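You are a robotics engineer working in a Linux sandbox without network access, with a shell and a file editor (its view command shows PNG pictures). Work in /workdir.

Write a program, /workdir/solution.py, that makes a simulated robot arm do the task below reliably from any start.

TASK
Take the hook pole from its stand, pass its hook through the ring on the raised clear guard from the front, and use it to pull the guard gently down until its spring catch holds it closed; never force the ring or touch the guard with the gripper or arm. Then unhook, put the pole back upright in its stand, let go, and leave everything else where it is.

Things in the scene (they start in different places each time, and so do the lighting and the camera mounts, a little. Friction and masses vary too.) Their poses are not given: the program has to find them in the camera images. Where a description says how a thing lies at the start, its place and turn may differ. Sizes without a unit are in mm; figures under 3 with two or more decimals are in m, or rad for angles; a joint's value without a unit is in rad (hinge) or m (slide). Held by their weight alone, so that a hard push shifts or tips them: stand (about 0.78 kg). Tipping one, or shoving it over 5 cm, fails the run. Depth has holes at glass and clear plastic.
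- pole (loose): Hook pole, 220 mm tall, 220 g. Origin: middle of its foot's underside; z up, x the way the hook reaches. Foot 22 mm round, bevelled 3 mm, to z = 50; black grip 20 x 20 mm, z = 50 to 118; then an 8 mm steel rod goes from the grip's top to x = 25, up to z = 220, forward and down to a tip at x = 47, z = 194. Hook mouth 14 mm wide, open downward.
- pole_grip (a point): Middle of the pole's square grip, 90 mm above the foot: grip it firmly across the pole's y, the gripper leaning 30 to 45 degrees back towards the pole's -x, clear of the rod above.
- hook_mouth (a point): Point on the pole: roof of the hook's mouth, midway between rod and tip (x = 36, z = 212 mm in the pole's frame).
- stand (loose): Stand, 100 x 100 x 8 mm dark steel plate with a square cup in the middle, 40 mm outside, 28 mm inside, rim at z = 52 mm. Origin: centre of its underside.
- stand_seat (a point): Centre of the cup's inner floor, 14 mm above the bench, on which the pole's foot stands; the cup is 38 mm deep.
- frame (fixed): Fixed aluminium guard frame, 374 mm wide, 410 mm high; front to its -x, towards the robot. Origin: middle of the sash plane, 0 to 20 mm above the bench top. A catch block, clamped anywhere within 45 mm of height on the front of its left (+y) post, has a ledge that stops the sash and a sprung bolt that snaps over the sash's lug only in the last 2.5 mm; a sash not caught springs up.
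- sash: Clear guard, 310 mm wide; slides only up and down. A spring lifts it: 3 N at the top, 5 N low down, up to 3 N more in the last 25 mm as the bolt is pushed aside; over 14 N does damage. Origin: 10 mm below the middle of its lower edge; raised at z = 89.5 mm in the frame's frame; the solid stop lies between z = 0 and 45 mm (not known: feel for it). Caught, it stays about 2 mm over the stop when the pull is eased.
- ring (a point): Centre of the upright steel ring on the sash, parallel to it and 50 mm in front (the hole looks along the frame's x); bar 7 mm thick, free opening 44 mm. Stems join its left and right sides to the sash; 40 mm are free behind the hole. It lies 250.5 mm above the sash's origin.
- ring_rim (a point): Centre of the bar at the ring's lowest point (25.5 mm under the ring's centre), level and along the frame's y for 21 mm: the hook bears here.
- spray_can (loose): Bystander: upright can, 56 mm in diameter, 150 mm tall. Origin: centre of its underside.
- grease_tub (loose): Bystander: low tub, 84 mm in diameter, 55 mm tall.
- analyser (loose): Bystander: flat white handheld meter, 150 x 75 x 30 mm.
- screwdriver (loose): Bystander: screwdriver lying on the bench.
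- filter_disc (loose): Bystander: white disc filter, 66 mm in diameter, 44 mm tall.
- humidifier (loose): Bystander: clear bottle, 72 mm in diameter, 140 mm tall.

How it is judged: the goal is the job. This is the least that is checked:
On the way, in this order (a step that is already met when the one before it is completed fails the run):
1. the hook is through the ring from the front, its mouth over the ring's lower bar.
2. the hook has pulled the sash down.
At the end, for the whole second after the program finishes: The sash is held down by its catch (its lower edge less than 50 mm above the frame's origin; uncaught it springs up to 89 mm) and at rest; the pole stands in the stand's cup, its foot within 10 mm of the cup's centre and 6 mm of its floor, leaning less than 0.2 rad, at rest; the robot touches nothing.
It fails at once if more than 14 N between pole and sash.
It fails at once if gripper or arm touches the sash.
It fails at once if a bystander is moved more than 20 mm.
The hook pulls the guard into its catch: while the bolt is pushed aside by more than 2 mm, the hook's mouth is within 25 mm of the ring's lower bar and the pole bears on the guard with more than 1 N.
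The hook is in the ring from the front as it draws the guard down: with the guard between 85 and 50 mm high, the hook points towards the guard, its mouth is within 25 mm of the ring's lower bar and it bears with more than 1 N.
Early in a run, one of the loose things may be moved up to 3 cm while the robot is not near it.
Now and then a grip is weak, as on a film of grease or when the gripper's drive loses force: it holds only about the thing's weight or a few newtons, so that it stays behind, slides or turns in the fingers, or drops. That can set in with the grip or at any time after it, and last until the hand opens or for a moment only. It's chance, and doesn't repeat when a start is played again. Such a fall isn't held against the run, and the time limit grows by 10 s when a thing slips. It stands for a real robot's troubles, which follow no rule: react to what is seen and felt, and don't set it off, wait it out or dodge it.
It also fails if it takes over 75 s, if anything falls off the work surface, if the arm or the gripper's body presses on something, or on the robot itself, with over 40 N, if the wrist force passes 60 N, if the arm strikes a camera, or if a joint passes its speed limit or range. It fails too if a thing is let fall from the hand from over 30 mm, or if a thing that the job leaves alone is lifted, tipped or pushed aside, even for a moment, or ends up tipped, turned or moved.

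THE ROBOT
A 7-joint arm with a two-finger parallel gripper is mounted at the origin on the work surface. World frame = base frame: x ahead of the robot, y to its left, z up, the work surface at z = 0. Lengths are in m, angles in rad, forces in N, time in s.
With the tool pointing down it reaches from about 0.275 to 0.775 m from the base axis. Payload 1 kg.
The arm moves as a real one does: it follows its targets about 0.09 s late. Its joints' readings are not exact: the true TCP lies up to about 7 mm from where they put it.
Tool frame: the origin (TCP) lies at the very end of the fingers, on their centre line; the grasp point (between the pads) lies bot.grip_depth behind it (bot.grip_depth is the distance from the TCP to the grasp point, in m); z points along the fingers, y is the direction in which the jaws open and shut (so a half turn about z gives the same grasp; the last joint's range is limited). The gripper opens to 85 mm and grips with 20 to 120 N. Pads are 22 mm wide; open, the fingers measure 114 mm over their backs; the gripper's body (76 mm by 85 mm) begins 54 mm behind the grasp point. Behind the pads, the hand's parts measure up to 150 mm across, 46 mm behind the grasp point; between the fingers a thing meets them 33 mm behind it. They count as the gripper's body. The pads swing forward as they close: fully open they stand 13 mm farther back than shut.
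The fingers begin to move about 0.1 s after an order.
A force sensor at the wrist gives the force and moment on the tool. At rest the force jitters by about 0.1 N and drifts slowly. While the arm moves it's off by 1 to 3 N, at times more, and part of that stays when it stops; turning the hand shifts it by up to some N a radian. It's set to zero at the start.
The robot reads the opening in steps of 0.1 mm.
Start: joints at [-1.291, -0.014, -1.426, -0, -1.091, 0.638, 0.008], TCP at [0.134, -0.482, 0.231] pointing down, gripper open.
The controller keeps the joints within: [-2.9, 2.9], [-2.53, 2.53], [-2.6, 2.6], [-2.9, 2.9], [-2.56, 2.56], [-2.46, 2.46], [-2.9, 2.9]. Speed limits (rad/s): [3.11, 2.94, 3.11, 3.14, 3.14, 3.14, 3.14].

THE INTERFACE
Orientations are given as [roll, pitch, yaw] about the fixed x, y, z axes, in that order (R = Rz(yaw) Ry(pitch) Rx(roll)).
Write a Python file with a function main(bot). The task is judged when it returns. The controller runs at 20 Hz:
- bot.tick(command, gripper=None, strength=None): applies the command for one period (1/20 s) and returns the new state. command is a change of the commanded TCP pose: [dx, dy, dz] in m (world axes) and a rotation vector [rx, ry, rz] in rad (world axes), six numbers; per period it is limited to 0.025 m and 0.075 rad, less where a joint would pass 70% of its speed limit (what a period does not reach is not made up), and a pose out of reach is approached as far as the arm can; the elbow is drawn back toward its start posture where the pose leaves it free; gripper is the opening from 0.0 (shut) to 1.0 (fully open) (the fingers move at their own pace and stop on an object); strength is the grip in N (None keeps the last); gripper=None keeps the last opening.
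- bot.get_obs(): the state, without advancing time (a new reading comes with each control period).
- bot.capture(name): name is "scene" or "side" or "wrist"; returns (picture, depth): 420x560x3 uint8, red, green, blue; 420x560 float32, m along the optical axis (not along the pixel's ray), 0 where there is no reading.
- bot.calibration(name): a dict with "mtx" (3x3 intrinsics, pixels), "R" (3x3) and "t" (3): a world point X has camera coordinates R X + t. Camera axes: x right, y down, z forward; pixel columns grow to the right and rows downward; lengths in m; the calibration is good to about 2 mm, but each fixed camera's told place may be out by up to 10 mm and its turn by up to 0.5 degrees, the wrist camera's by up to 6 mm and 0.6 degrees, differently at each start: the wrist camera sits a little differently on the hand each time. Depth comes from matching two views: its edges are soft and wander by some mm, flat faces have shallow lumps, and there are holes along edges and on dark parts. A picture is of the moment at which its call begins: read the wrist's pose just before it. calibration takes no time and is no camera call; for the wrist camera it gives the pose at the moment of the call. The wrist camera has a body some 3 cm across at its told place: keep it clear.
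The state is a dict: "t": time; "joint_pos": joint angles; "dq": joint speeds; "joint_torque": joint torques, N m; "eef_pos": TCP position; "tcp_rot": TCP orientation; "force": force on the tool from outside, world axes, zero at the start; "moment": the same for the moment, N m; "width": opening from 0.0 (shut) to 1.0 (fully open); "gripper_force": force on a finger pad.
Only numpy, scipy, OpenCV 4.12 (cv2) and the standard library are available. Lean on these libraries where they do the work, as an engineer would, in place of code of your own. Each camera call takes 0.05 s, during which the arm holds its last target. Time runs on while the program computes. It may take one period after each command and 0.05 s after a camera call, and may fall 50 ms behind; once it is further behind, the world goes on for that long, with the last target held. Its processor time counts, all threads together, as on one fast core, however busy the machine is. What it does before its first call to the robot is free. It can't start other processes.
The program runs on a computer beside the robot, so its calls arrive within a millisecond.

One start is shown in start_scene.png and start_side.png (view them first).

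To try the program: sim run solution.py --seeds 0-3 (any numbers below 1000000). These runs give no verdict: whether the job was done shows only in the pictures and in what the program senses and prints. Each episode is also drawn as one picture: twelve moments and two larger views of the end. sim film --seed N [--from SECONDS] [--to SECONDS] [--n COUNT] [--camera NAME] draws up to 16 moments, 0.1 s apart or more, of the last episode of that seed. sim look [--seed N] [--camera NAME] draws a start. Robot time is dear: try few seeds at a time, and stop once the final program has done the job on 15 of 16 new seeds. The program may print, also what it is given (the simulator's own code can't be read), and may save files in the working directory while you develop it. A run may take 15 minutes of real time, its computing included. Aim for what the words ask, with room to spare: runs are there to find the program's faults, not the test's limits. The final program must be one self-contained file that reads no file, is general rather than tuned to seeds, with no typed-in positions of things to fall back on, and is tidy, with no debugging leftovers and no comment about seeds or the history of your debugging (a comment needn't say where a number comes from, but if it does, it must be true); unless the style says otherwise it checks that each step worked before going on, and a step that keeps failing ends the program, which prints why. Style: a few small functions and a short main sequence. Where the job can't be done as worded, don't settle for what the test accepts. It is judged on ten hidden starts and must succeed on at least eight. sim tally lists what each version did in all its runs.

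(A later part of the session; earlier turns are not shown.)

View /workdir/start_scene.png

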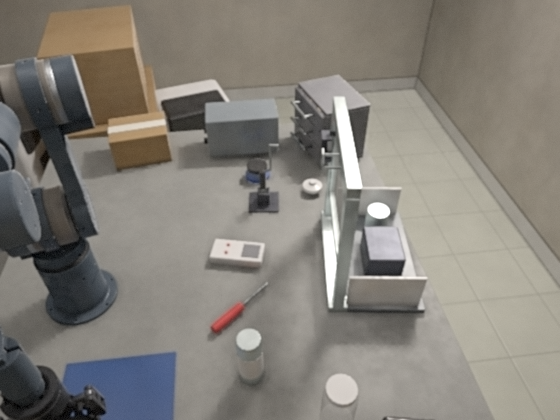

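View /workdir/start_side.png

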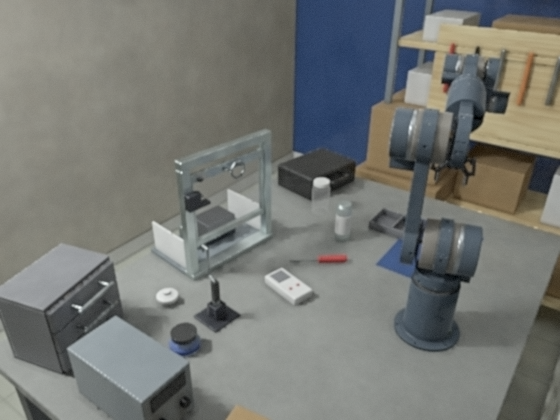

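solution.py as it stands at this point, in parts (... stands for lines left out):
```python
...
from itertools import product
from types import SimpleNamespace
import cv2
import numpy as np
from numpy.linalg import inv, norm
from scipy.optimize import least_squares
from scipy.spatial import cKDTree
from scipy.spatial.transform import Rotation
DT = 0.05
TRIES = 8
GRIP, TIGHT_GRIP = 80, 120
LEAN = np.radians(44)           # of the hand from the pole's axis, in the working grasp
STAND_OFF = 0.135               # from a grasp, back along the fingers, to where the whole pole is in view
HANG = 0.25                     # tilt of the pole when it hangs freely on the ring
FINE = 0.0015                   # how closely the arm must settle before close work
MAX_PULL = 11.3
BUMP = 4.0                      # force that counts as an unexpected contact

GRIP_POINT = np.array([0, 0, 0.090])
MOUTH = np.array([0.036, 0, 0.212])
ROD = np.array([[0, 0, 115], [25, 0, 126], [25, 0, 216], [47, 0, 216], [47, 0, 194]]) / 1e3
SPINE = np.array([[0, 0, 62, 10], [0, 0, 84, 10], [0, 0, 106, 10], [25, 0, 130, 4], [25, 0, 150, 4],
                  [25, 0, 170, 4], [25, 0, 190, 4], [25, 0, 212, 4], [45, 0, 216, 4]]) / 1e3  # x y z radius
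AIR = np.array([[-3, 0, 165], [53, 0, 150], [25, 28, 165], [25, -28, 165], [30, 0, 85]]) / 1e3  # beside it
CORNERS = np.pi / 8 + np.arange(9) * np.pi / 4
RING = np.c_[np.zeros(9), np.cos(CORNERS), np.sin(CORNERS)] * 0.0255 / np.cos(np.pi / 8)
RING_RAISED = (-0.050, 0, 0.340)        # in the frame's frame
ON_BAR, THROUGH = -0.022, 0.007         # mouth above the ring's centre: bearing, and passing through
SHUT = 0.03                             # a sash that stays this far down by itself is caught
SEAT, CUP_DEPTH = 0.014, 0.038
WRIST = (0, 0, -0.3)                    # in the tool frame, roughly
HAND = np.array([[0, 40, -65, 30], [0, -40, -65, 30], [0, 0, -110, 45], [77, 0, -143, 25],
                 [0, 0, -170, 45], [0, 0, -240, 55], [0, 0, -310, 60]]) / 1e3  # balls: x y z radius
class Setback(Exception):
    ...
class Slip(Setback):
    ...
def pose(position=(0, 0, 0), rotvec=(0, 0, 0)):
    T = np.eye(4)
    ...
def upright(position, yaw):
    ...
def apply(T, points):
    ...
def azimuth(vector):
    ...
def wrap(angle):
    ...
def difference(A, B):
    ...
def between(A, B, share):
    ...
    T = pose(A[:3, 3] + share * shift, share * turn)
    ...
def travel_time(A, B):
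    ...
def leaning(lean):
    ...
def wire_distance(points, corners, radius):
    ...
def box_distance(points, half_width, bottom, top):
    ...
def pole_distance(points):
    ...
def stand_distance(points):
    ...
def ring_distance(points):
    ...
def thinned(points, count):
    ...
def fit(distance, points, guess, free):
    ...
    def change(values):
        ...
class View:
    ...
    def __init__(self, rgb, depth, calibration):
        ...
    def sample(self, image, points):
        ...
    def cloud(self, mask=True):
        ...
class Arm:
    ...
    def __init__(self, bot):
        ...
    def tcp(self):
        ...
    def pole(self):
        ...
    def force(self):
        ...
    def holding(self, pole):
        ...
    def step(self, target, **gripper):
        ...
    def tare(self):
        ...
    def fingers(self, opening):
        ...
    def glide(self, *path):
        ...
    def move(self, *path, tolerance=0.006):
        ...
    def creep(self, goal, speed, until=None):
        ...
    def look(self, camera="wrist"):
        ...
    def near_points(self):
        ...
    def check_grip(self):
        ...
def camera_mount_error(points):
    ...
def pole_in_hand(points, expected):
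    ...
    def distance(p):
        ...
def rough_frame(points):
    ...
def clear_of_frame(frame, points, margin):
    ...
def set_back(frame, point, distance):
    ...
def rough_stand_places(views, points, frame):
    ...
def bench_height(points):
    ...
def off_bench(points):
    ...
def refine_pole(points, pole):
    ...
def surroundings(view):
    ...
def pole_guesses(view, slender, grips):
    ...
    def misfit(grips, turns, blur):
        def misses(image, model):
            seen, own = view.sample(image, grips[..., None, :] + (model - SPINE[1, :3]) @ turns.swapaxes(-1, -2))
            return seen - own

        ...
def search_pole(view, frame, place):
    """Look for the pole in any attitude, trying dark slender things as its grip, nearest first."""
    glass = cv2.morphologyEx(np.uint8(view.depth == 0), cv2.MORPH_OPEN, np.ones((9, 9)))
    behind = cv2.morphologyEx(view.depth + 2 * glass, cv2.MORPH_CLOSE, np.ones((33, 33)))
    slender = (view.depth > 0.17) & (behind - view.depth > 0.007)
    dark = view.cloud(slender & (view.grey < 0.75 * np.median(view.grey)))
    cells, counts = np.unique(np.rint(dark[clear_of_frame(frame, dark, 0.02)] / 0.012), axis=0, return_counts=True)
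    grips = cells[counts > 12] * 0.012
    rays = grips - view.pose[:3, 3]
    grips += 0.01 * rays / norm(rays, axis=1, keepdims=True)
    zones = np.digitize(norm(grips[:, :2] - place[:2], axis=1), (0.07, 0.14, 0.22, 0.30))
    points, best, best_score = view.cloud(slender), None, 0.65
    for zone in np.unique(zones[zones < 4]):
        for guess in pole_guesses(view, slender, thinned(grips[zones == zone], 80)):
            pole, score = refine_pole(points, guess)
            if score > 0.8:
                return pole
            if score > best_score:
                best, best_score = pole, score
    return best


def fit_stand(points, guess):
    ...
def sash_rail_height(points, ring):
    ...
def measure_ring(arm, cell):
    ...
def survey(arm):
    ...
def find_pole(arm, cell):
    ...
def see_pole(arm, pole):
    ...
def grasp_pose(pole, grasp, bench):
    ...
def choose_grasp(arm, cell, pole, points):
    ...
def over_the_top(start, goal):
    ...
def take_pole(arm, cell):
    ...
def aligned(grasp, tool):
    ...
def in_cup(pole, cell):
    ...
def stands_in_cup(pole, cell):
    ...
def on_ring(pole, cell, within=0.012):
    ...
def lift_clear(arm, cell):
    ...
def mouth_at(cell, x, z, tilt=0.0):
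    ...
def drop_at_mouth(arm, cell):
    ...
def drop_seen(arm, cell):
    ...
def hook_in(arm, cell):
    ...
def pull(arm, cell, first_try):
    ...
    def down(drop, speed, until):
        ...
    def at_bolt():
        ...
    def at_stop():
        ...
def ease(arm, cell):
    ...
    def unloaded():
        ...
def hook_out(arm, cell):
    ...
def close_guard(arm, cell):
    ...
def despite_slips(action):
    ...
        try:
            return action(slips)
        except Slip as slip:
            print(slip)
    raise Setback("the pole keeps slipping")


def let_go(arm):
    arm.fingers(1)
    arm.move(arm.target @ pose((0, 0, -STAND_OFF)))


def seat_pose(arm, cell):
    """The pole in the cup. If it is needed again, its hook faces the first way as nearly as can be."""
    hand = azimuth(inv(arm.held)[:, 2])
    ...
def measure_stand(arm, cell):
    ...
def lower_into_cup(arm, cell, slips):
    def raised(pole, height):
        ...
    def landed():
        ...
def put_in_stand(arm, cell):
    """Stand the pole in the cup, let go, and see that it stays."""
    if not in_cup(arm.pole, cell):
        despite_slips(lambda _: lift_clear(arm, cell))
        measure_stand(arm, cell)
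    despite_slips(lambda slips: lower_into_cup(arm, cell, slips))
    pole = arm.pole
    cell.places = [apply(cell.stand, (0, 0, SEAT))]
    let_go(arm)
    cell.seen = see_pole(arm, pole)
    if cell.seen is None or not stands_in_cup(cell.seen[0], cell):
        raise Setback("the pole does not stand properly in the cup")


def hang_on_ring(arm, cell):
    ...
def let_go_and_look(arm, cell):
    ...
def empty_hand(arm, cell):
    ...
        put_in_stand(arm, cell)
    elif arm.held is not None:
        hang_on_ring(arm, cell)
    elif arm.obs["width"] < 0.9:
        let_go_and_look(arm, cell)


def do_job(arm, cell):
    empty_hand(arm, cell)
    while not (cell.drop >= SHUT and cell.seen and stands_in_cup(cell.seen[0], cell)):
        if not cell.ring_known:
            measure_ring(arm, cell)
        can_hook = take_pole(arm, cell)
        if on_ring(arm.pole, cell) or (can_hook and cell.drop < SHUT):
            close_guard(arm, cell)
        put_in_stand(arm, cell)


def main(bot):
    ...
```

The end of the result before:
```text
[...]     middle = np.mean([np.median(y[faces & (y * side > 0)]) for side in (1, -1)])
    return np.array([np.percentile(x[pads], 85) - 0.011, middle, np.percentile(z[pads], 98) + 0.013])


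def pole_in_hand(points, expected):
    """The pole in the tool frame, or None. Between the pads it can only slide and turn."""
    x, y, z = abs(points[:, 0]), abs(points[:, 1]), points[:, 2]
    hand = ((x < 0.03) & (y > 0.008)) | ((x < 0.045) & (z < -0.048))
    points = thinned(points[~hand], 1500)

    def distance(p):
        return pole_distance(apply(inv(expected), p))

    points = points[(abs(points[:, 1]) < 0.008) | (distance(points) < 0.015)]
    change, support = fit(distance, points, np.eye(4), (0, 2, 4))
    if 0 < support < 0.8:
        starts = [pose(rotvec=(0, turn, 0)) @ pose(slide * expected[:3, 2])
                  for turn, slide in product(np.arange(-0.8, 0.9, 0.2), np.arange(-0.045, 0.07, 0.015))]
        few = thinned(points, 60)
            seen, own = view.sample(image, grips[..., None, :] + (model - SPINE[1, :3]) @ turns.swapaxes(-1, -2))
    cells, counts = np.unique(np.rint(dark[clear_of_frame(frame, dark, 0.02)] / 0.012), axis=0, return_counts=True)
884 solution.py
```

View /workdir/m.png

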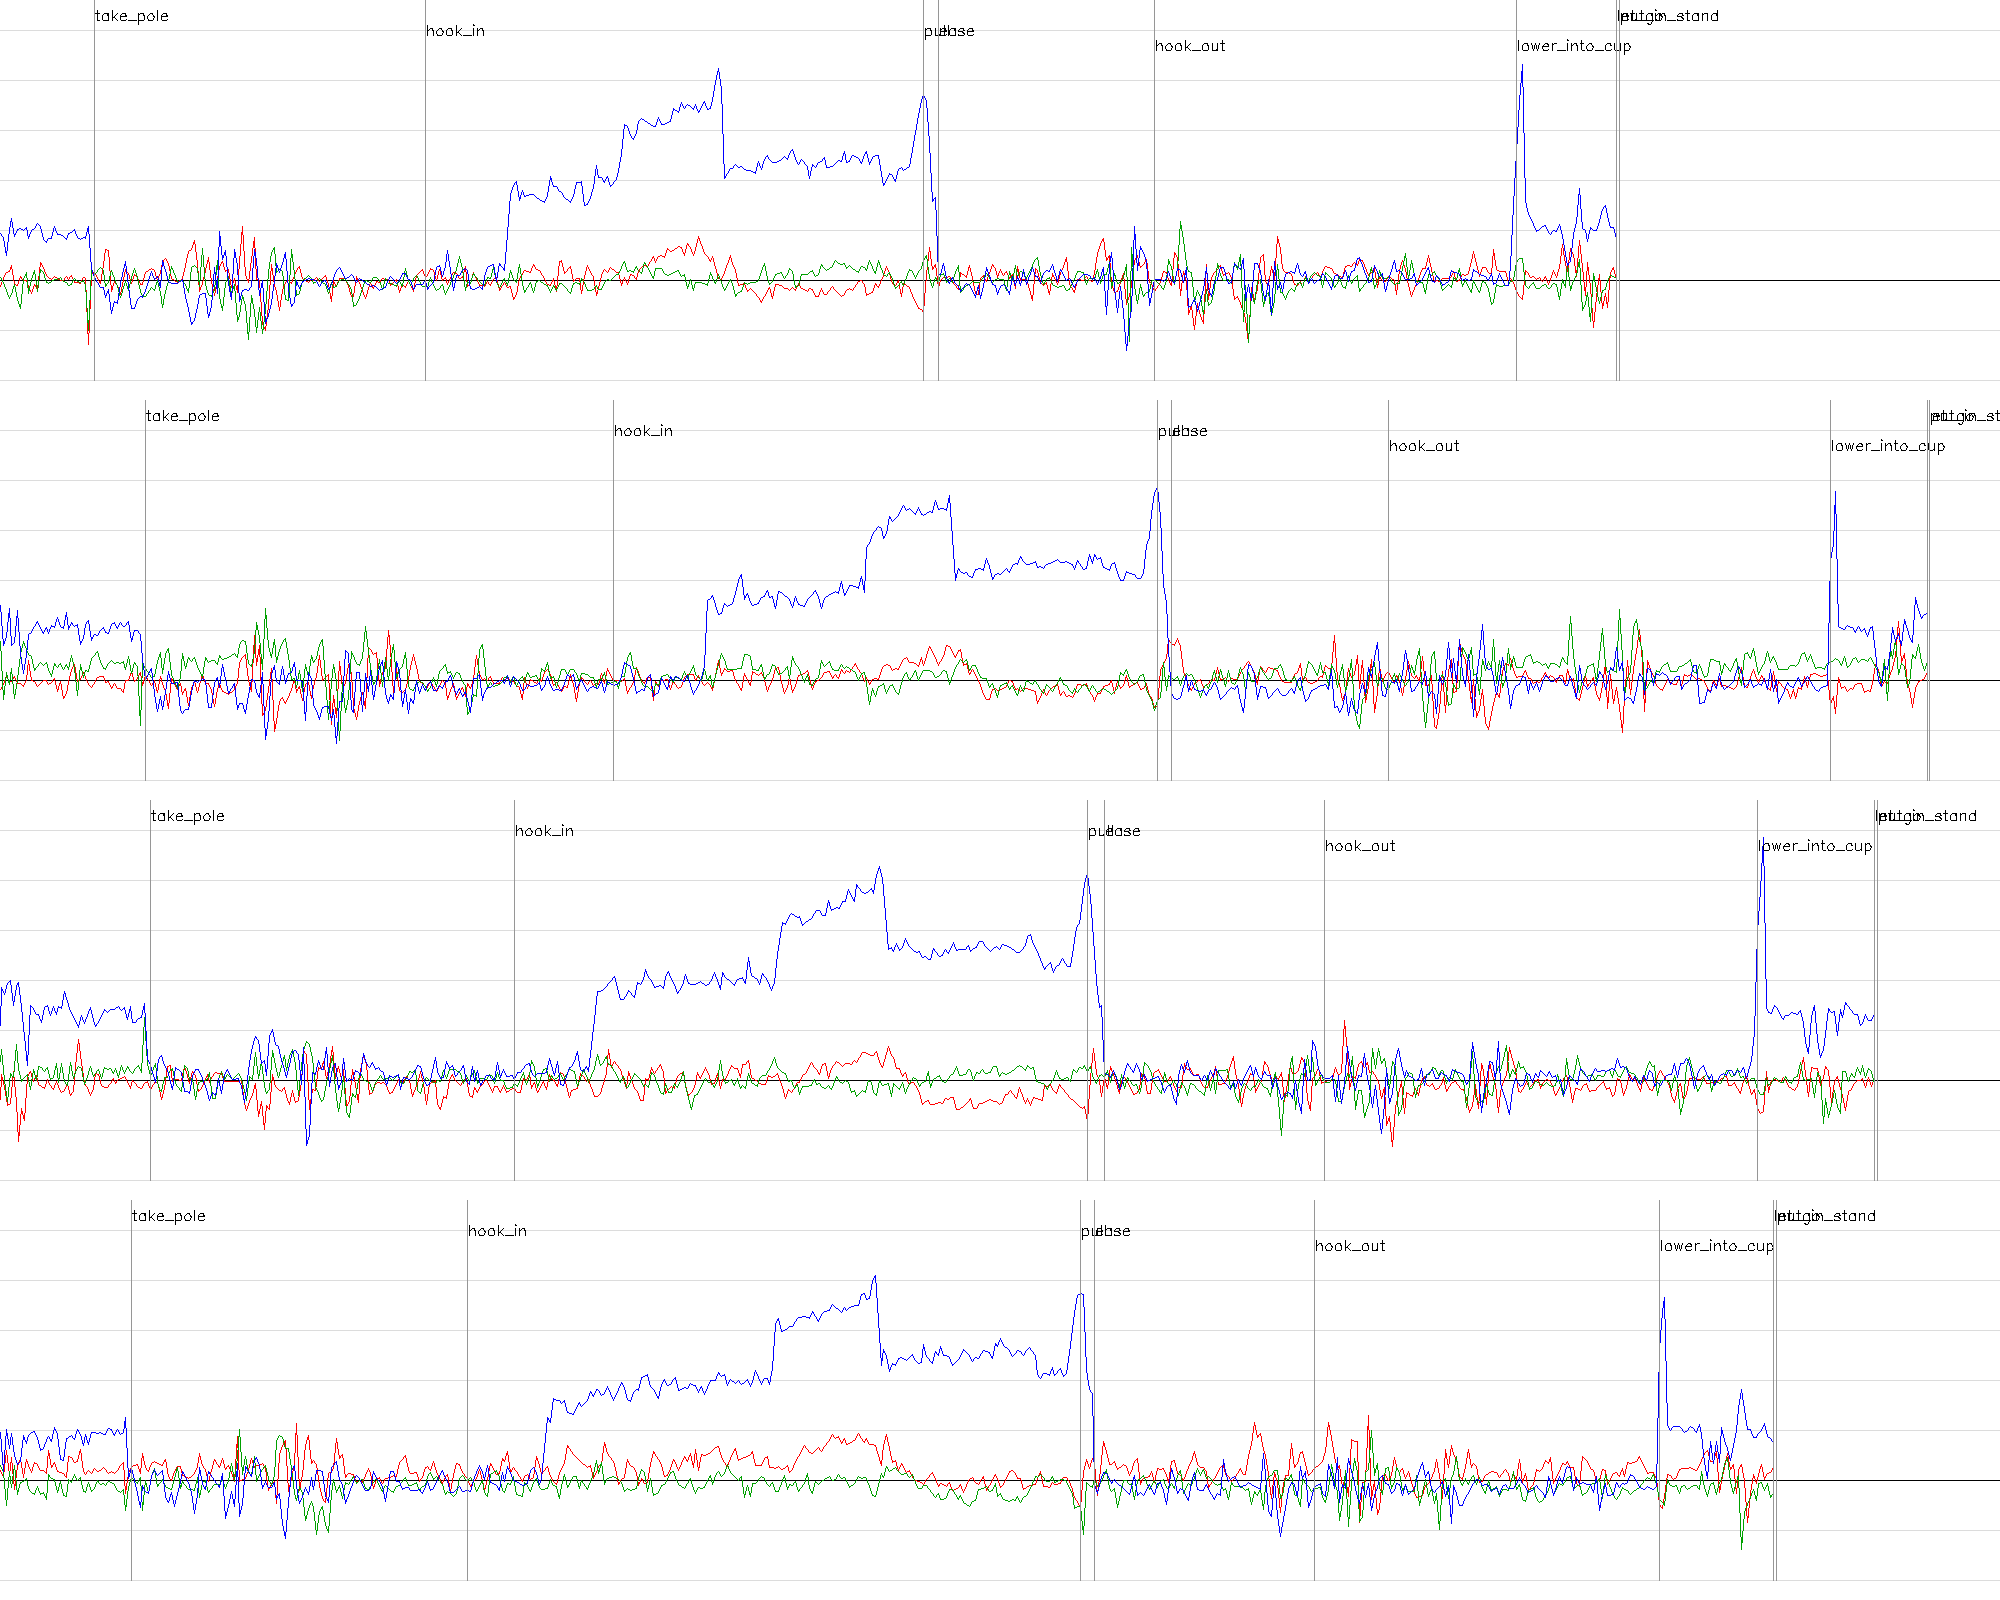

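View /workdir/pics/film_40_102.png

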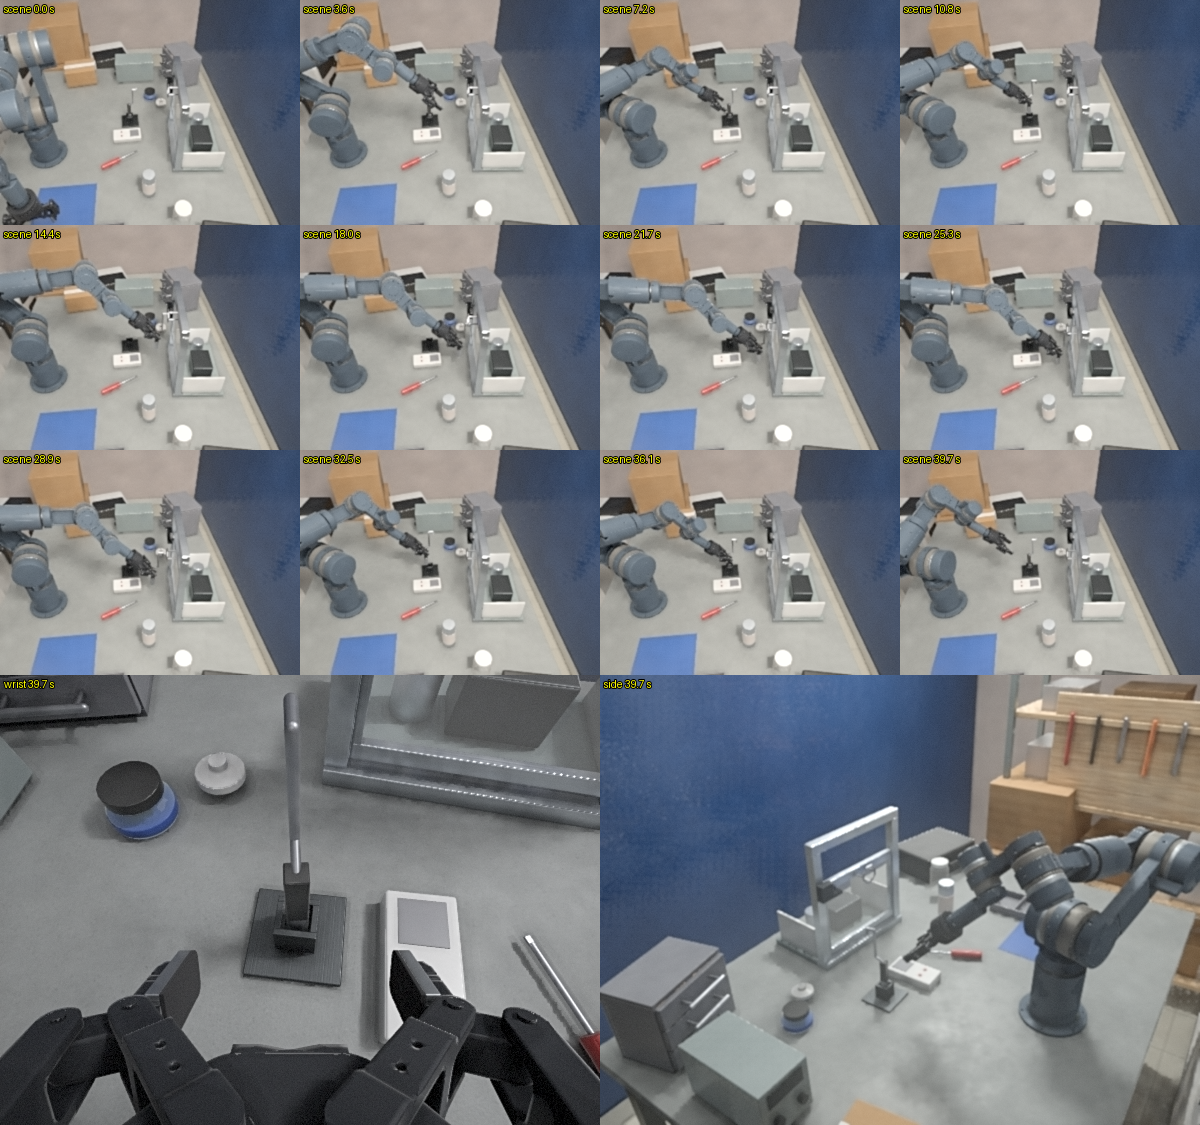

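```bash
cd /workdir; cat ed0.py - > ed.py <<'E'
rep("MAX_PULL = 11.3\n","MAX_PULL = 11.3                 # force on the ring at which a pull ends in any case\n")
rep('''            seen, own = view.sample(image, grips[..., None, :] + (model - SPINE[1, :3]) @ turns.swapaxes(-1, -2))
''','''            points = grips[..., None, :] + (model - SPINE[1, :3]) @ turns.swapaxes(-1, -2)
            seen, own = view.sample(image, points)
''')
rep('''    cells, counts = np.unique(np.rint(dark[clear_of_frame(frame, dark, 0.02)] / 0.012), axis=0, return_counts=True)
''','''    dark = dark[clear_of_frame(frame, dark, 0.02)]
    cells, counts = np.unique(np.rint(dark / 0.012), axis=0, return_counts=True)
''')
rep('''    let_go(arm)
    if x > -0.06 and abs(y) < 0.05:
''','''    by_ring = x > -0.06 and abs(y) < 0.05
    if arm.obs["width"] > 0.15 and not by_ring and arm.target[2, 3] > 0.16:
        arm.tare()                          # still gripped, but not seen how: set it down, do not drop it
        arm.creep(pose((0, 0, 0.08 - arm.target[2, 3])) @ arm.target, 0.05)
    let_go(arm)
    if by_ring:
''')
rep("def do_job(arm, cell):\n",'def do_job(arm, cell):\n    """Take the job up from whatever state it is in and carry it to the end."""\n')
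E
python3 ed.py; sed -n '335,$p' solution.py
```

```text


def rough_frame(points):
    """The frame's pose, from its top beam."""
    reach = norm(points[:, :2], axis=1)
    beam = points[(abs(points[:, 2] - 0.41) < 0.03) & (points[:, 0] > 0.4) & (reach < 0.95), :2]
    if len(beam) < 100:
        raise Setback("the frame is not in sight")
    for band in (0.06, 0.025):
        dx, dy, x, y = cv2.fitLine(beam.astype(np.float32), cv2.DIST_L1, 0, 1e-3, 1e-3).ravel()
        along = np.array([dx, dy]) * np.sign(dy)
        normal = np.array([along[1], -along[0]])
        beam = beam[abs((beam - (x, y)) @ normal) < band]
    middle = along * np.percentile(beam @ along, [1, 99]).mean() + normal * np.median(beam @ normal)
    return upright((*middle, 0.01), azimuth(normal))


def clear_of_frame(frame, points, margin):
    x, y, _ = apply(inv(frame), points).T
    return (x < -margin) | (abs(y) > 0.187 + margin)


def set_back(frame, point, distance):
    """The point, moved if need be to at least the given distance in front of the sash plane."""
    x, y, z = apply(inv(frame), point)
    return apply(frame, (min(x, -distance), y, z))


def rough_stand_places(views, points, frame):
    """Likely places of the pole's foot, best first: thin dark columns that stand on the bench."""
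    places = np.mgrid[0.2:0.8:0.005, -0.55:0.55:0.005, SEAT:1].reshape(3, -1).T
    places = places[clear_of_frame(frame, places, 0.03) & (norm(places, axis=1) < 0.8)]
    solid = cKDTree(points[abs(points[:, 2] - 0.08) < 0.04])
    places = places[solid.query(places + (0, 0, 0.06), distance_upper_bound=0.03)[0] < 0.03]
    column = np.stack([places + (0, 0, z) for z in (0.015, 0.035, 0.055, 0.075, 0.09)])
    contrast = []
    for view in views:
        shade = np.log(cv2.GaussianBlur(view.grey, (0, 0), 0.8) + 5)
        aside = np.cross(column[2:] - view.pose[:3, 3], (0, 0, 1))
        aside *= 0.028 / norm(aside, axis=-1, keepdims=True)
        flanks = [view.sample(shade, column[2:] + side * aside)[0].mean(0) for side in (1, -1)]
        contrast.append(np.min(flanks, 0) - view.sample(shade, column)[0].mean(0))
    best = []
    for place in places[np.argsort(-np.sum(contrast, 0) - np.min(contrast, 0))]:
        if len(best) < 3 and all(norm(place - other) > 0.08 for other in best):
            best.append(place)
    return best


def bench_height(points):
    level = points[abs(points[:, 2]) < 0.015, 2]
    return np.median(level) if len(level) else 0.0


def off_bench(points):
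    return points[points[:, 2] > bench_height(points) + 0.006]


def refine_pole(points, pole):
    """The pole's fitted pose, and the share of its length that the points bear out."""
    points = points[norm(points - apply(pole, (0.01, 0, 0.13)), axis=1) < 0.12]
    for margin in (0.02, 0.008):
        local = apply(inv(pole), points)
        near = (pole_distance(local) < margin) & (local[:, 2] > 0.045)
        pole, support = fit(pole_distance, points[near], pole, range(6))
    if not support:
        return pole, 0.0
    gaps = cKDTree(points).query(apply(pole, SPINE[:, :3]))[0] - SPINE[:, 3]
    return pole, support * np.mean(abs(gaps) < 0.004)


def surroundings(view):
    """The wrist camera's points, without the hand and the strays that float at depth edges."""
    step = cv2.morphologyEx(cv2.medianBlur(view.depth, 3), cv2.MORPH_GRADIENT, np.ones((5, 5)))
    return view.cloud((step < 0.02) & (view.depth > 0.17))


def pole_guesses(view, slender, grips):
    """The few poses with the grip near one of the given points that best match the slender things."""
    depth = np.where(slender, view.depth, 9)

    def misfit(grips, turns, blur):
        def misses(image, model):
            points = grips[..., None, :] + (model - SPINE[1, :3]) @ turns.swapaxes(-1, -2)
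            seen, own = view.sample(image, points)
            return seen - own

        solid = misses(cv2.erode(depth, np.ones((blur, blur))), SPINE[:, :3]) + SPINE[:, 3] + blur * 3e-4
        return abs(solid).clip(blur * 4e-4, 0.02).sum(-1) + 0.01 * (abs(misses(depth, AIR)) < 0.012).sum(-1)

    turns = Rotation.from_euler("ZYZ", [
        (heading, tilt, roll) for tilt in np.arange(9) * np.pi / 14
        for heading in np.linspace(0, 2 * np.pi, int(28 * np.sin(tilt)) + 1, endpoint=False)
        for roll in np.arange(8) * np.pi / 4]).as_matrix()
    turns = turns[misfit(grips[:, None], turns, 13).argmin(1)]
    jitter = np.random.default_rng(0).normal(size=(2, 300, 3))
    each = np.arange(len(grips))
    for size, blur in ((1, 7), (0.4, 3)):
        grips = grips[:, None] + size * 0.005 * jitter[0]
        turns = turns[:, None] @ Rotation.from_rotvec(size * jitter[1] * (0.08, 0.08, 0.3)).as_matrix()
        misfits = misfit(grips, turns, blur)
        grips, turns = grips[each, misfits.argmin(1)], turns[each, misfits.argmin(1)]
    return [pose(grips[i], Rotation.from_matrix(turns[i]).as_rotvec()) @ pose(-SPINE[1, :3])
            for i in np.argsort(misfits.min(1))[:4]]


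def search_pole(view, frame, place):
    """Look for the pole in any attitude, trying dark slender things as its grip, nearest first."""
    glass = cv2.morphologyEx(np.uint8(view.depth == 0), cv2.MORPH_OPEN, np.ones((9, 9)))
    behind = cv2.morphologyEx(view.depth + 2 * glass, cv2.MORPH_CLOSE, np.ones((33, 33)))
    slender = (view.depth > 0.17) & (behind - view.depth > 0.007)
    dark = view.cloud(slender & (view.grey < 0.75 * np.median(view.grey)))
    dark = dark[clear_of_frame(frame, dark, 0.02)]
    cells, counts = np.unique(np.rint(dark / 0.012), axis=0, return_counts=True)
    grips = cells[counts > 12] * 0.012
    rays = grips - view.pose[:3, 3]
    grips += 0.01 * rays / norm(rays, axis=1, keepdims=True)
    zones = np.digitize(norm(grips[:, :2] - place[:2], axis=1), (0.07, 0.14, 0.22, 0.30))
    points, best, best_score = view.cloud(slender), None, 0.65
    for zone in np.unique(zones[zones < 4]):
        for guess in pole_guesses(view, slender, thinned(grips[zones == zone], 80)):
            pole, score = refine_pole(points, guess)
            if score > 0.8:
                return pole
            if score > best_score:
                best, best_score = pole, score
    return best


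def fit_stand(points, guess):
    """The stand's pose, from points around a guess of it; None if its cup is not seen."""
    x, y, z = apply(inv(guess), points).T
    rim = (np.hypot(x, y) < 0.06) & (abs(z - 0.048) < 0.008)
    if rim.sum() < 100:
        return None
    guess = guess @ pose((np.median(x[rim]), np.median(y[rim]), 0))
    x, y, z = apply(inv(guess), points).T
    near = points[(np.hypot(x, y) < 0.07) & (z > 0.005) & (z < 0.056)]
    fits = [fit(stand_distance, near, guess @ upright((0, 0, 0), yaw), (0, 1, 2, 5)) for yaw in (0, 0.5, -0.5)]
    stand, support = max(fits, key=lambda result: result[1])
    return stand if support > 0.6 and abs(stand[2, 3] - guess[2, 3]) < 0.006 else None


def sash_rail_height(points, ring):
    """Top of the sash's lower rail, in the ring's frame."""
    x, y, z = apply(inv(ring), points).T
    rail = (abs(x - 0.048) < 0.012) & (abs(y) < 0.12) & (z < -0.15)
    if rail.sum() < 40:
        raise Setback("the sash is not in sight")
    return np.percentile(z[rail], 95)


def measure_ring(arm, cell):
    """Measure the raised ring, with the hand turned as it will be for hooking."""
    arm.move(cell.ring @ pose((-0.11, -0.045, -0.10)) @ arm.grasp)
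    points = arm.look().cloud()
    local = apply(inv(cell.ring), points)
    near = (abs(local - (-0.005, 0, 0)) < (0.028, 0.065, 0.06)).all(1)
    guess = cell.ring @ pose(np.median(local[near], 0)) if near.any() else cell.ring
    ring, support = fit(ring_distance, points[near], guess, (0, 1, 2, 5))
    if support < 0.6:
        raise Setback("the ring is not recognised")
    cell.ring, cell.rail = ring, sash_rail_height(points, ring)
    cell.frame = ring @ inv(pose(RING_RAISED))
    cell.ring_known, cell.seen = True, None


def survey(arm):
    """What the job keeps track of. `ring` is the ring when raised, `drop` how far the sash is down."""
    arm.mount_error = camera_mount_error(arm.near_points())
    views = [arm.look("scene"), arm.look("side")]
    points = np.vstack([view.cloud() for view in views])
    frame = rough_frame(points)
    arm.glide(pose((0.05, 0.03, 0.11)) @ arm.target)
    return SimpleNamespace(frame=frame, ring=frame @ pose(RING_RAISED), ring_known=False, rail=None,
                           drop=0.0, stand=None, facing=None, seen=None,
                           places=rough_stand_places(views, points, frame))


# ---------------------------------------------------------------- taking the pole

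def find_pole(arm, cell):
    """Look at the likely places in turn. Returns the pole's pose and the points seen."""
    for place in cell.places:
        above = upright(place, azimuth(place) / 2) @ pose((-0.07, 0, 0.27)) @ leaning(0.62)
        above[:3, 3] = set_back(cell.frame, above[:3, 3], 0.14)
        arm.move(above)
        view = arm.look()
        pole = search_pole(view, cell.frame, place)
        if pole is not None:
            return pole, surroundings(view)
    raise Setback("the pole is not in sight")


def see_pole(arm, pole):
    """Look for the pole near a known pose, until it is seen to be still. None if it is not there."""
    for looks in range(12):
        before, view = pole, arm.look()
        pole, score = refine_pole(off_bench(view.cloud()), pole)
        if score < 0.45:
            return None
        if looks and norm(apply(pole, GRIP_POINT) - apply(before, GRIP_POINT)) < 0.002:
            break
    return pole, surroundings(view)


def grasp_pose(pole, grasp, bench):
    """The tool pose for a grasp, drawn back if need be to keep the fingertips off the bench."""
    tool = pole @ grasp
    lowest = tool[2, 3] - 0.011 * abs(tool[2, 0]) - 0.015 * abs(tool[2, 1])
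    return tool @ pose((0, 0, -max(bench + 0.003 - lowest, 0) / max(-tool[2, 2], 0.3)))


def choose_grasp(arm, cell, pole, points):
    """The working grasp if it is handy, else the handiest one that keeps the hand clear."""
    if on_ring(pole, cell):
        return arm.grasp
    points, bench = thinned(points, 40000), bench_height(points)
    obstacles = cKDTree(points[pole_distance(apply(inv(pole), points)) > 0.025])
    bearing = azimuth(pole[:, 3])
    handy = (upright((0, 0, 0), bearing) @ leaning(0.45))[:3, 2]
    options = [(arm.grasp, -0.25)] + [
        (upright(GRIP_POINT - (0, 0, 0.005), face * np.pi / 2) @ leaning(lean) @ upright((0, 0, 0.015), twist),
         abs(twist) + 1.2 * (lean - LEAN))
        for face, lean, twist in product(range(4), (LEAN, 1.05, 1.3), (0, 0.3, -0.3))]
    ranked = []
    for grasp, penalty in options:
        tool = grasp_pose(pole, grasp, bench)
        balls = apply(tool, HAND[:, :3])
        if (tool[2, 2] < -0.25 and abs(wrap(azimuth(tool[:, 0]) - bearing)) < 2.85
                and obstacles.query_ball_point(balls, HAND[:, 3], return_length=True).max() < 15
                and (pole_distance(apply(inv(pole), balls)) > HAND[:, 3]).all()
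                and clear_of_frame(cell.frame, balls, HAND[:, 3] + 0.02).all()):
            ranked.append((np.arccos(tool[:3, 2] @ handy) + penalty, grasp))
    if not ranked:
        raise Setback("the pole lies where the hand cannot get at it")
    return min(ranked, key=lambda option: option[0])[1]


def over_the_top(start, goal):
    """A path to the goal that makes any large turn of the hand high up."""
    if norm(difference(start, goal)[1]) < 0.7:
        return [goal]
    return [pose((0, 0, max(0.27 - T[2, 3], 0))) @ T for T in (start, goal)] + [goal]


def take_pole(arm, cell):
    """Grip the pole wherever it is. True if the grasp is the one for hooking."""
    (pole, points), cell.seen = cell.seen or find_pole(arm, cell), None
    cell.places = [np.r_[pole[:2, 3], SEAT]]
    grasp = choose_grasp(arm, cell, pole, points)
    lying = pole[2, 2] < 0.8
    arm.move(*over_the_top(arm.target, pole @ grasp @ pose((0, 0, -STAND_OFF))))
    seen = see_pole(arm, pole)
    if seen is None:
        raise Setback("the pole is not where it was seen")
    pole, points = seen
    tool = grasp_pose(pole, grasp, bench_height(points))
    if cell.stand is None:
        cell.stand = fit_stand(points, upright(pole[:3, 3] - (0, 0, SEAT), azimuth(pole[:, 0])))
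        cell.facing = azimuth(tool[:, 2])
    if cell.stand is None:
        raise Setback("the pole is not standing in the stand")
    if lying:
        arm.step(arm.target, gripper=0.55)
    arm.move(tool @ pose((0, 0, -0.03)))
    arm.tare()
    if arm.creep(tool, 0.05):
        arm.glide(tool @ pose((0, 0, -STAND_OFF)))
        raise Setback("the fingers met something on their way to the pole")
    arm.move(tool, tolerance=FINE)
    arm.fingers(0)
    if not 0.17 < arm.obs["width"] < 0.3:
        raise Setback("the fingers did not close on the pole's grip")
    arm.held = pole_in_hand(arm.near_points(), inv(aligned(grasp, inv(pole) @ tool)))
    if arm.held is None:
        raise Setback("the pole is not seen in the fingers")
    return grasp is arm.grasp


def aligned(grasp, tool):
    """The tool in the pole's frame once the closing pads have squared the pole up between them."""
    face = np.rint(grasp[:3, 1])
    squared = tool.copy()
    squared[:3, :3] = Rotation.align_vectors([face], [tool[:3, 1]])[0].as_matrix() @ tool[:3, :3]
    return squared


def in_cup(pole, cell):
    foot = apply(inv(cell.stand), pole[:3, 3])
    return norm(foot[:2]) < 0.014 and foot[2] < SEAT + CUP_DEPTH


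def stands_in_cup(pole, cell):
    foot = apply(inv(cell.stand), pole[:3, 3]) - (0, 0, SEAT)
    return norm(foot[:2]) < 0.008 and abs(foot[2]) < 0.005 and pole[2, 2] > np.cos(0.17)


def on_ring(pole, cell, within=0.012):
    x, y, z = apply(inv(cell.ring) @ pole, MOUTH)
    return abs(x) < within and abs(y) < 0.025 and -0.125 < z < 0.02


def lift_clear(arm, cell):
    """Bring the held pole up and away from the frame, to where it can travel."""
    if on_ring(arm.pole, cell, within=0.028):
        arm.creep(pose(-0.03 * cell.ring[:3, 0]) @ arm.target, 0.03)
    rise = cell.stand[2, 3] + 0.068 - arm.pole[2, 3]
    if rise > 0.005:
        arm.creep(pose((0, 0, rise)) @ arm.target, 0.05, until=lambda: False)
        arm.check_grip()
    lying = arm.pole[2, 2] < 0.8
    place = set_back(cell.frame, arm.target[:3, 3], 0.25 if lying else 0.15)
    place[2] = max(arm.target[2, 3], 0.28 if lying else 0.23)
    path = [pose(place - arm.target[:3, 3]) @ arm.target]
    if lying:
        path.append(upright(place, azimuth(place)) @ leaning(0.2))
    arm.glide(*path)


# ---------------------------------------------------------------- working the guard

def mouth_at(cell, x, z, tilt=0.0):
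    """The pole's pose with its mouth at (x, z) from the raised ring's centre."""
    return cell.ring @ pose((x, 0, z), (0, -tilt, 0)) @ pose(-MOUTH)


def drop_at_mouth(arm, cell):
    """How far the sash is down, if the mouth bears on the ring."""
    return ON_BAR - apply(inv(cell.ring) @ arm.pole, MOUTH)[2]


def drop_seen(arm, cell):
    return max(cell.rail - sash_rail_height(arm.look().cloud(), cell.ring), 0)


def hook_in(arm, cell):
    """Pass the hook through the raised ring from the front."""
    lift_clear(arm, cell)
    arm.move(arm.holding(mouth_at(cell, -0.055, THROUGH)), arm.holding(mouth_at(cell, -0.03, THROUGH)),
             tolerance=FINE)
    arm.check_grip()
    arm.tare()
    if arm.creep(arm.holding(mouth_at(cell, 0, THROUGH)), 0.02):
        arm.glide(arm.holding(mouth_at(cell, -0.05, THROUGH)))
        cell.ring_known = False
        raise Setback("the hook struck the ring")


def pull(arm, cell, first_try):
    """Draw the sash down, over the bolt, until the solid stop is felt."""
    loads, dip = [], []

    def down(drop, speed, until):
        return arm.creep(arm.holding(mouth_at(cell, 0, ON_BAR - drop)), speed, until)

    def at_bolt():
        return norm(arm.force) > 6

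    def at_stop():
        # The load rises while the bolt is pushed aside and then dips; the next rise is the stop.
        loads.append(arm.force[2])
        if dip or (max(loads) > 6.5 and np.mean(loads[-4:]) < max(loads) - 2.2):
            dip.append(loads[-1])
        if first_try and len(dip) > 20 and min(dip[-2:]) > np.median(dip) + 1.5:
            return True
        return norm(arm.force) > (MAX_PULL - 0.5 if first_try else MAX_PULL)

    down(0.012, 0.025, at_bolt)
    if abs(drop_seen(arm, cell) - drop_at_mouth(arm, cell)) > 0.007:
        arm.move(arm.holding(mouth_at(cell, 0, THROUGH)))
        arm.creep(arm.holding(mouth_at(cell, -0.05, THROUGH)), 0.03)
        cell.ring_known = False
        raise Setback("the mouth did not settle on the ring's bar")
    if not down(0.025, 0.022, at_bolt):
        down(0.08, 0.014, at_bolt)
    if not down(0.10, 0.006, at_stop):
        raise Setback("no stop was felt")
    arm.step(pose((0, 0, 0.008)) @ arm.target)      # crisply, so that the joints reverse together


def ease(arm, cell):
    """Let the sash up until it stops following the hook, and note where it stays."""
    def unloaded():
        slid_off = apply(inv(arm.held), (0, 0, 0))[2] > 0.09
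        return arm.force[2] < 1 or drop_at_mouth(arm, cell) < -0.002 or slid_off

    arm.creep(pose((0, 0, 0.11)) @ arm.target, 0.018, unloaded)
    cell.drop = max(drop_at_mouth(arm, cell), 0)


def hook_out(arm, cell):
    """Lift the hook off the bar, draw it out of the ring, and see where the sash stays."""
    for x in (0, -0.03):
        if arm.creep(arm.holding(mouth_at(cell, x, THROUGH - cell.drop)), 0.025):
            raise Setback("the hook caught on its way out")
    arm.move(arm.holding(mouth_at(cell, -0.06, THROUGH - cell.drop)),
             arm.holding(mouth_at(cell, -0.08, THROUGH)))
    cell.drop = drop_seen(arm, cell)


def close_guard(arm, cell):
    if on_ring(arm.pole, cell):
        cell.drop = max(drop_at_mouth(arm, cell), 0)
        arm.creep(arm.holding(mouth_at(cell, 0, ON_BAR + 0.012 - cell.drop)), 0.03, until=lambda: False)
        arm.move(arm.target)
        arm.tare()
    else:
        hook_in(arm, cell)
    for first_try in (True, False):
        if cell.drop < SHUT:
            pull(arm, cell, first_try)
            ease(arm, cell)
    hook_out(arm, cell)
    if cell.drop < SHUT:
        raise Setback("the catch does not hold the sash")


# ---------------------------------------------------------------- letting the pole go

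def despite_slips(action):
    """Repeat an action that is as urgent after a slip as before; it is told how many there were."""
    for slips in range(12):
        try:
            return action(slips)
        except Slip as slip:
            print(slip)
    raise Setback("the pole keeps slipping")


def let_go(arm):
    arm.fingers(1)
    arm.move(arm.target @ pose((0, 0, -STAND_OFF)))


def seat_pose(arm, cell):
    """The pole in the cup. If it is needed again, its hook faces the first way as nearly as can be."""
    hand = azimuth(inv(arm.held)[:, 2])
    swing = np.clip(hand, -0.8, 0.8) if cell.drop < SHUT else 0
    return upright(apply(cell.stand, (0, 0, SEAT)), cell.facing + swing - hand)


def measure_stand(arm, cell):
    """Look past the held pole at the stand, which may have been moved."""
    seat = apply(cell.stand, (0, 0, SEAT))
    aside = cell.frame[:3, :3] @ (-0.11, -0.06 * np.sign(apply(inv(cell.frame), seat)[1]), 0.11)
    view = upright(set_back(cell.frame, seat + aside, 0.2), cell.facing) @ arm.grasp
    despite_slips(lambda _: arm.move(*over_the_top(arm.target, view)))
    stand = fit_stand(arm.look().cloud(), cell.stand)
    if stand is not None:
        cell.stand = stand


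def lower_into_cup(arm, cell, slips):
    def raised(pole, height):
        return arm.holding(pose((0, 0, height)) @ pole)

    def landed():
        return arm.force[2] > 3.5 or (not arm.firm and arm.pole[2, 3] < seat[2, 3] + 0.002)

    seat = seat_pose(arm, cell)
    if not in_cup(arm.pole, cell):
        entry = seat.copy()
        if slips > 1:                       # it swings in the fingers: let the cup set it upright
            entry[:3, :3] = arm.pole[:3, :3]
        arm.move(raised(entry, CUP_DEPTH + 0.012), tolerance=FINE)
        arm.check_grip()
        arm.tare()
        if arm.creep(raised(entry, CUP_DEPTH - 0.008), 0.03):
            arm.glide(raised(entry, CUP_DEPTH + 0.03))
            raise Setback("the foot struck the cup")
    elif abs(difference(arm.pole, seat)[1][2]) > 0.3:
        arm.move(raised(seat, 0.008))       # turn it round in the cup
        arm.tare()
    if arm.pole[2, 3] > seat[2, 3] + 0.009 and arm.creep(raised(seat, 0.005), 0.035, landed):
        return
    if not arm.creep(raised(seat, -0.006), 0.009, landed):
        arm.check_grip()
        arm.glide(raised(seat, CUP_DEPTH + 0.03))
        raise Setback("the cup's floor was not felt")


def put_in_stand(arm, cell):
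    """Stand the pole in the cup, let go, and see that it stays."""
    if not in_cup(arm.pole, cell):
        despite_slips(lambda _: lift_clear(arm, cell))
        measure_stand(arm, cell)
    despite_slips(lambda slips: lower_into_cup(arm, cell, slips))
    pole = arm.pole
    cell.places = [apply(cell.stand, (0, 0, SEAT))]
    let_go(arm)
    cell.seen = see_pole(arm, pole)
    if cell.seen is None or not stands_in_cup(cell.seen[0], cell):
        raise Setback("the pole does not stand properly in the cup")


def hang_on_ring(arm, cell):
    """Let the sash up gently and leave the pole hanging still on the ring."""
    despite_slips(lambda _: ease(arm, cell))
    over_bar = mouth_at(cell, 0, ON_BAR - drop_at_mouth(arm, cell))
    hanging = mouth_at(cell, 0, ON_BAR - drop_seen(arm, cell), HANG)
    for pole in (over_bar, hanging):
        despite_slips(lambda _: arm.creep(arm.holding(pole), 0.04))
    let_go_and_look(arm, cell)


def let_go_and_look(arm, cell):
    """Open the hand; look for the pole on the ring if that is near, and note where else it may be."""
    below = np.r_[arm.target[:2, 3], SEAT]
    shifts = ((0, 0, 0), (-0.12, 0.12, 0), (-0.12, -0.12, 0), (-0.2, 0, 0))
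    cell.places = [below + cell.frame[:3, :3] @ shift for shift in shifts]
    x, y, _ = apply(inv(cell.ring), arm.target[:3, 3])
    by_ring = x > -0.06 and abs(y) < 0.05
    if arm.obs["width"] > 0.15 and not by_ring and arm.target[2, 3] > 0.16:
        arm.tare()                          # still gripped, but not seen how: set it down, do not drop it
        arm.creep(pose((0, 0, 0.08 - arm.target[2, 3])) @ arm.target, 0.05)
    let_go(arm)
    if by_ring:
        cell.drop = drop_seen(arm, cell)
        hanging = mouth_at(cell, 0, ON_BAR - cell.drop, HANG)
        arm.move(hanging @ arm.grasp @ pose((0, 0, -STAND_OFF)))
        cell.seen = see_pole(arm, hanging)


def empty_hand(arm, cell):
    """After a setback: open the hand, with the pole left somewhere safe if it is still held."""
    if arm.held is not None and not on_ring(arm.pole, cell):
        put_in_stand(arm, cell)
    elif arm.held is not None:
        hang_on_ring(arm, cell)
    elif arm.obs["width"] < 0.9:
        let_go_and_look(arm, cell)


def do_job(arm, cell):
    """Take the job up from whatever state it is in and carry it to the end."""
    empty_hand(arm, cell)
    while not (cell.drop >= SHUT and cell.seen and stands_in_cup(cell.seen[0], cell)):
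        if not cell.ring_known:
            measure_ring(arm, cell)
        can_hook = take_pole(arm, cell)
        if on_ring(arm.pole, cell) or (can_hook and cell.drop < SHUT):
            close_guard(arm, cell)
        put_in_stand(arm, cell)


def main(bot):
    arm, cell = Arm(bot), None
    for _ in range(TRIES):
        try:
            cell = cell or survey(arm)
            do_job(arm, cell)
            print(f"done: the sash is caught {1e3 * cell.drop:.0f} mm down and the pole is in its stand")
            return
        except Setback as why:
            print(f"{arm.obs['t']:.1f} s: {why}")
    print("giving up: too many setbacks")
```

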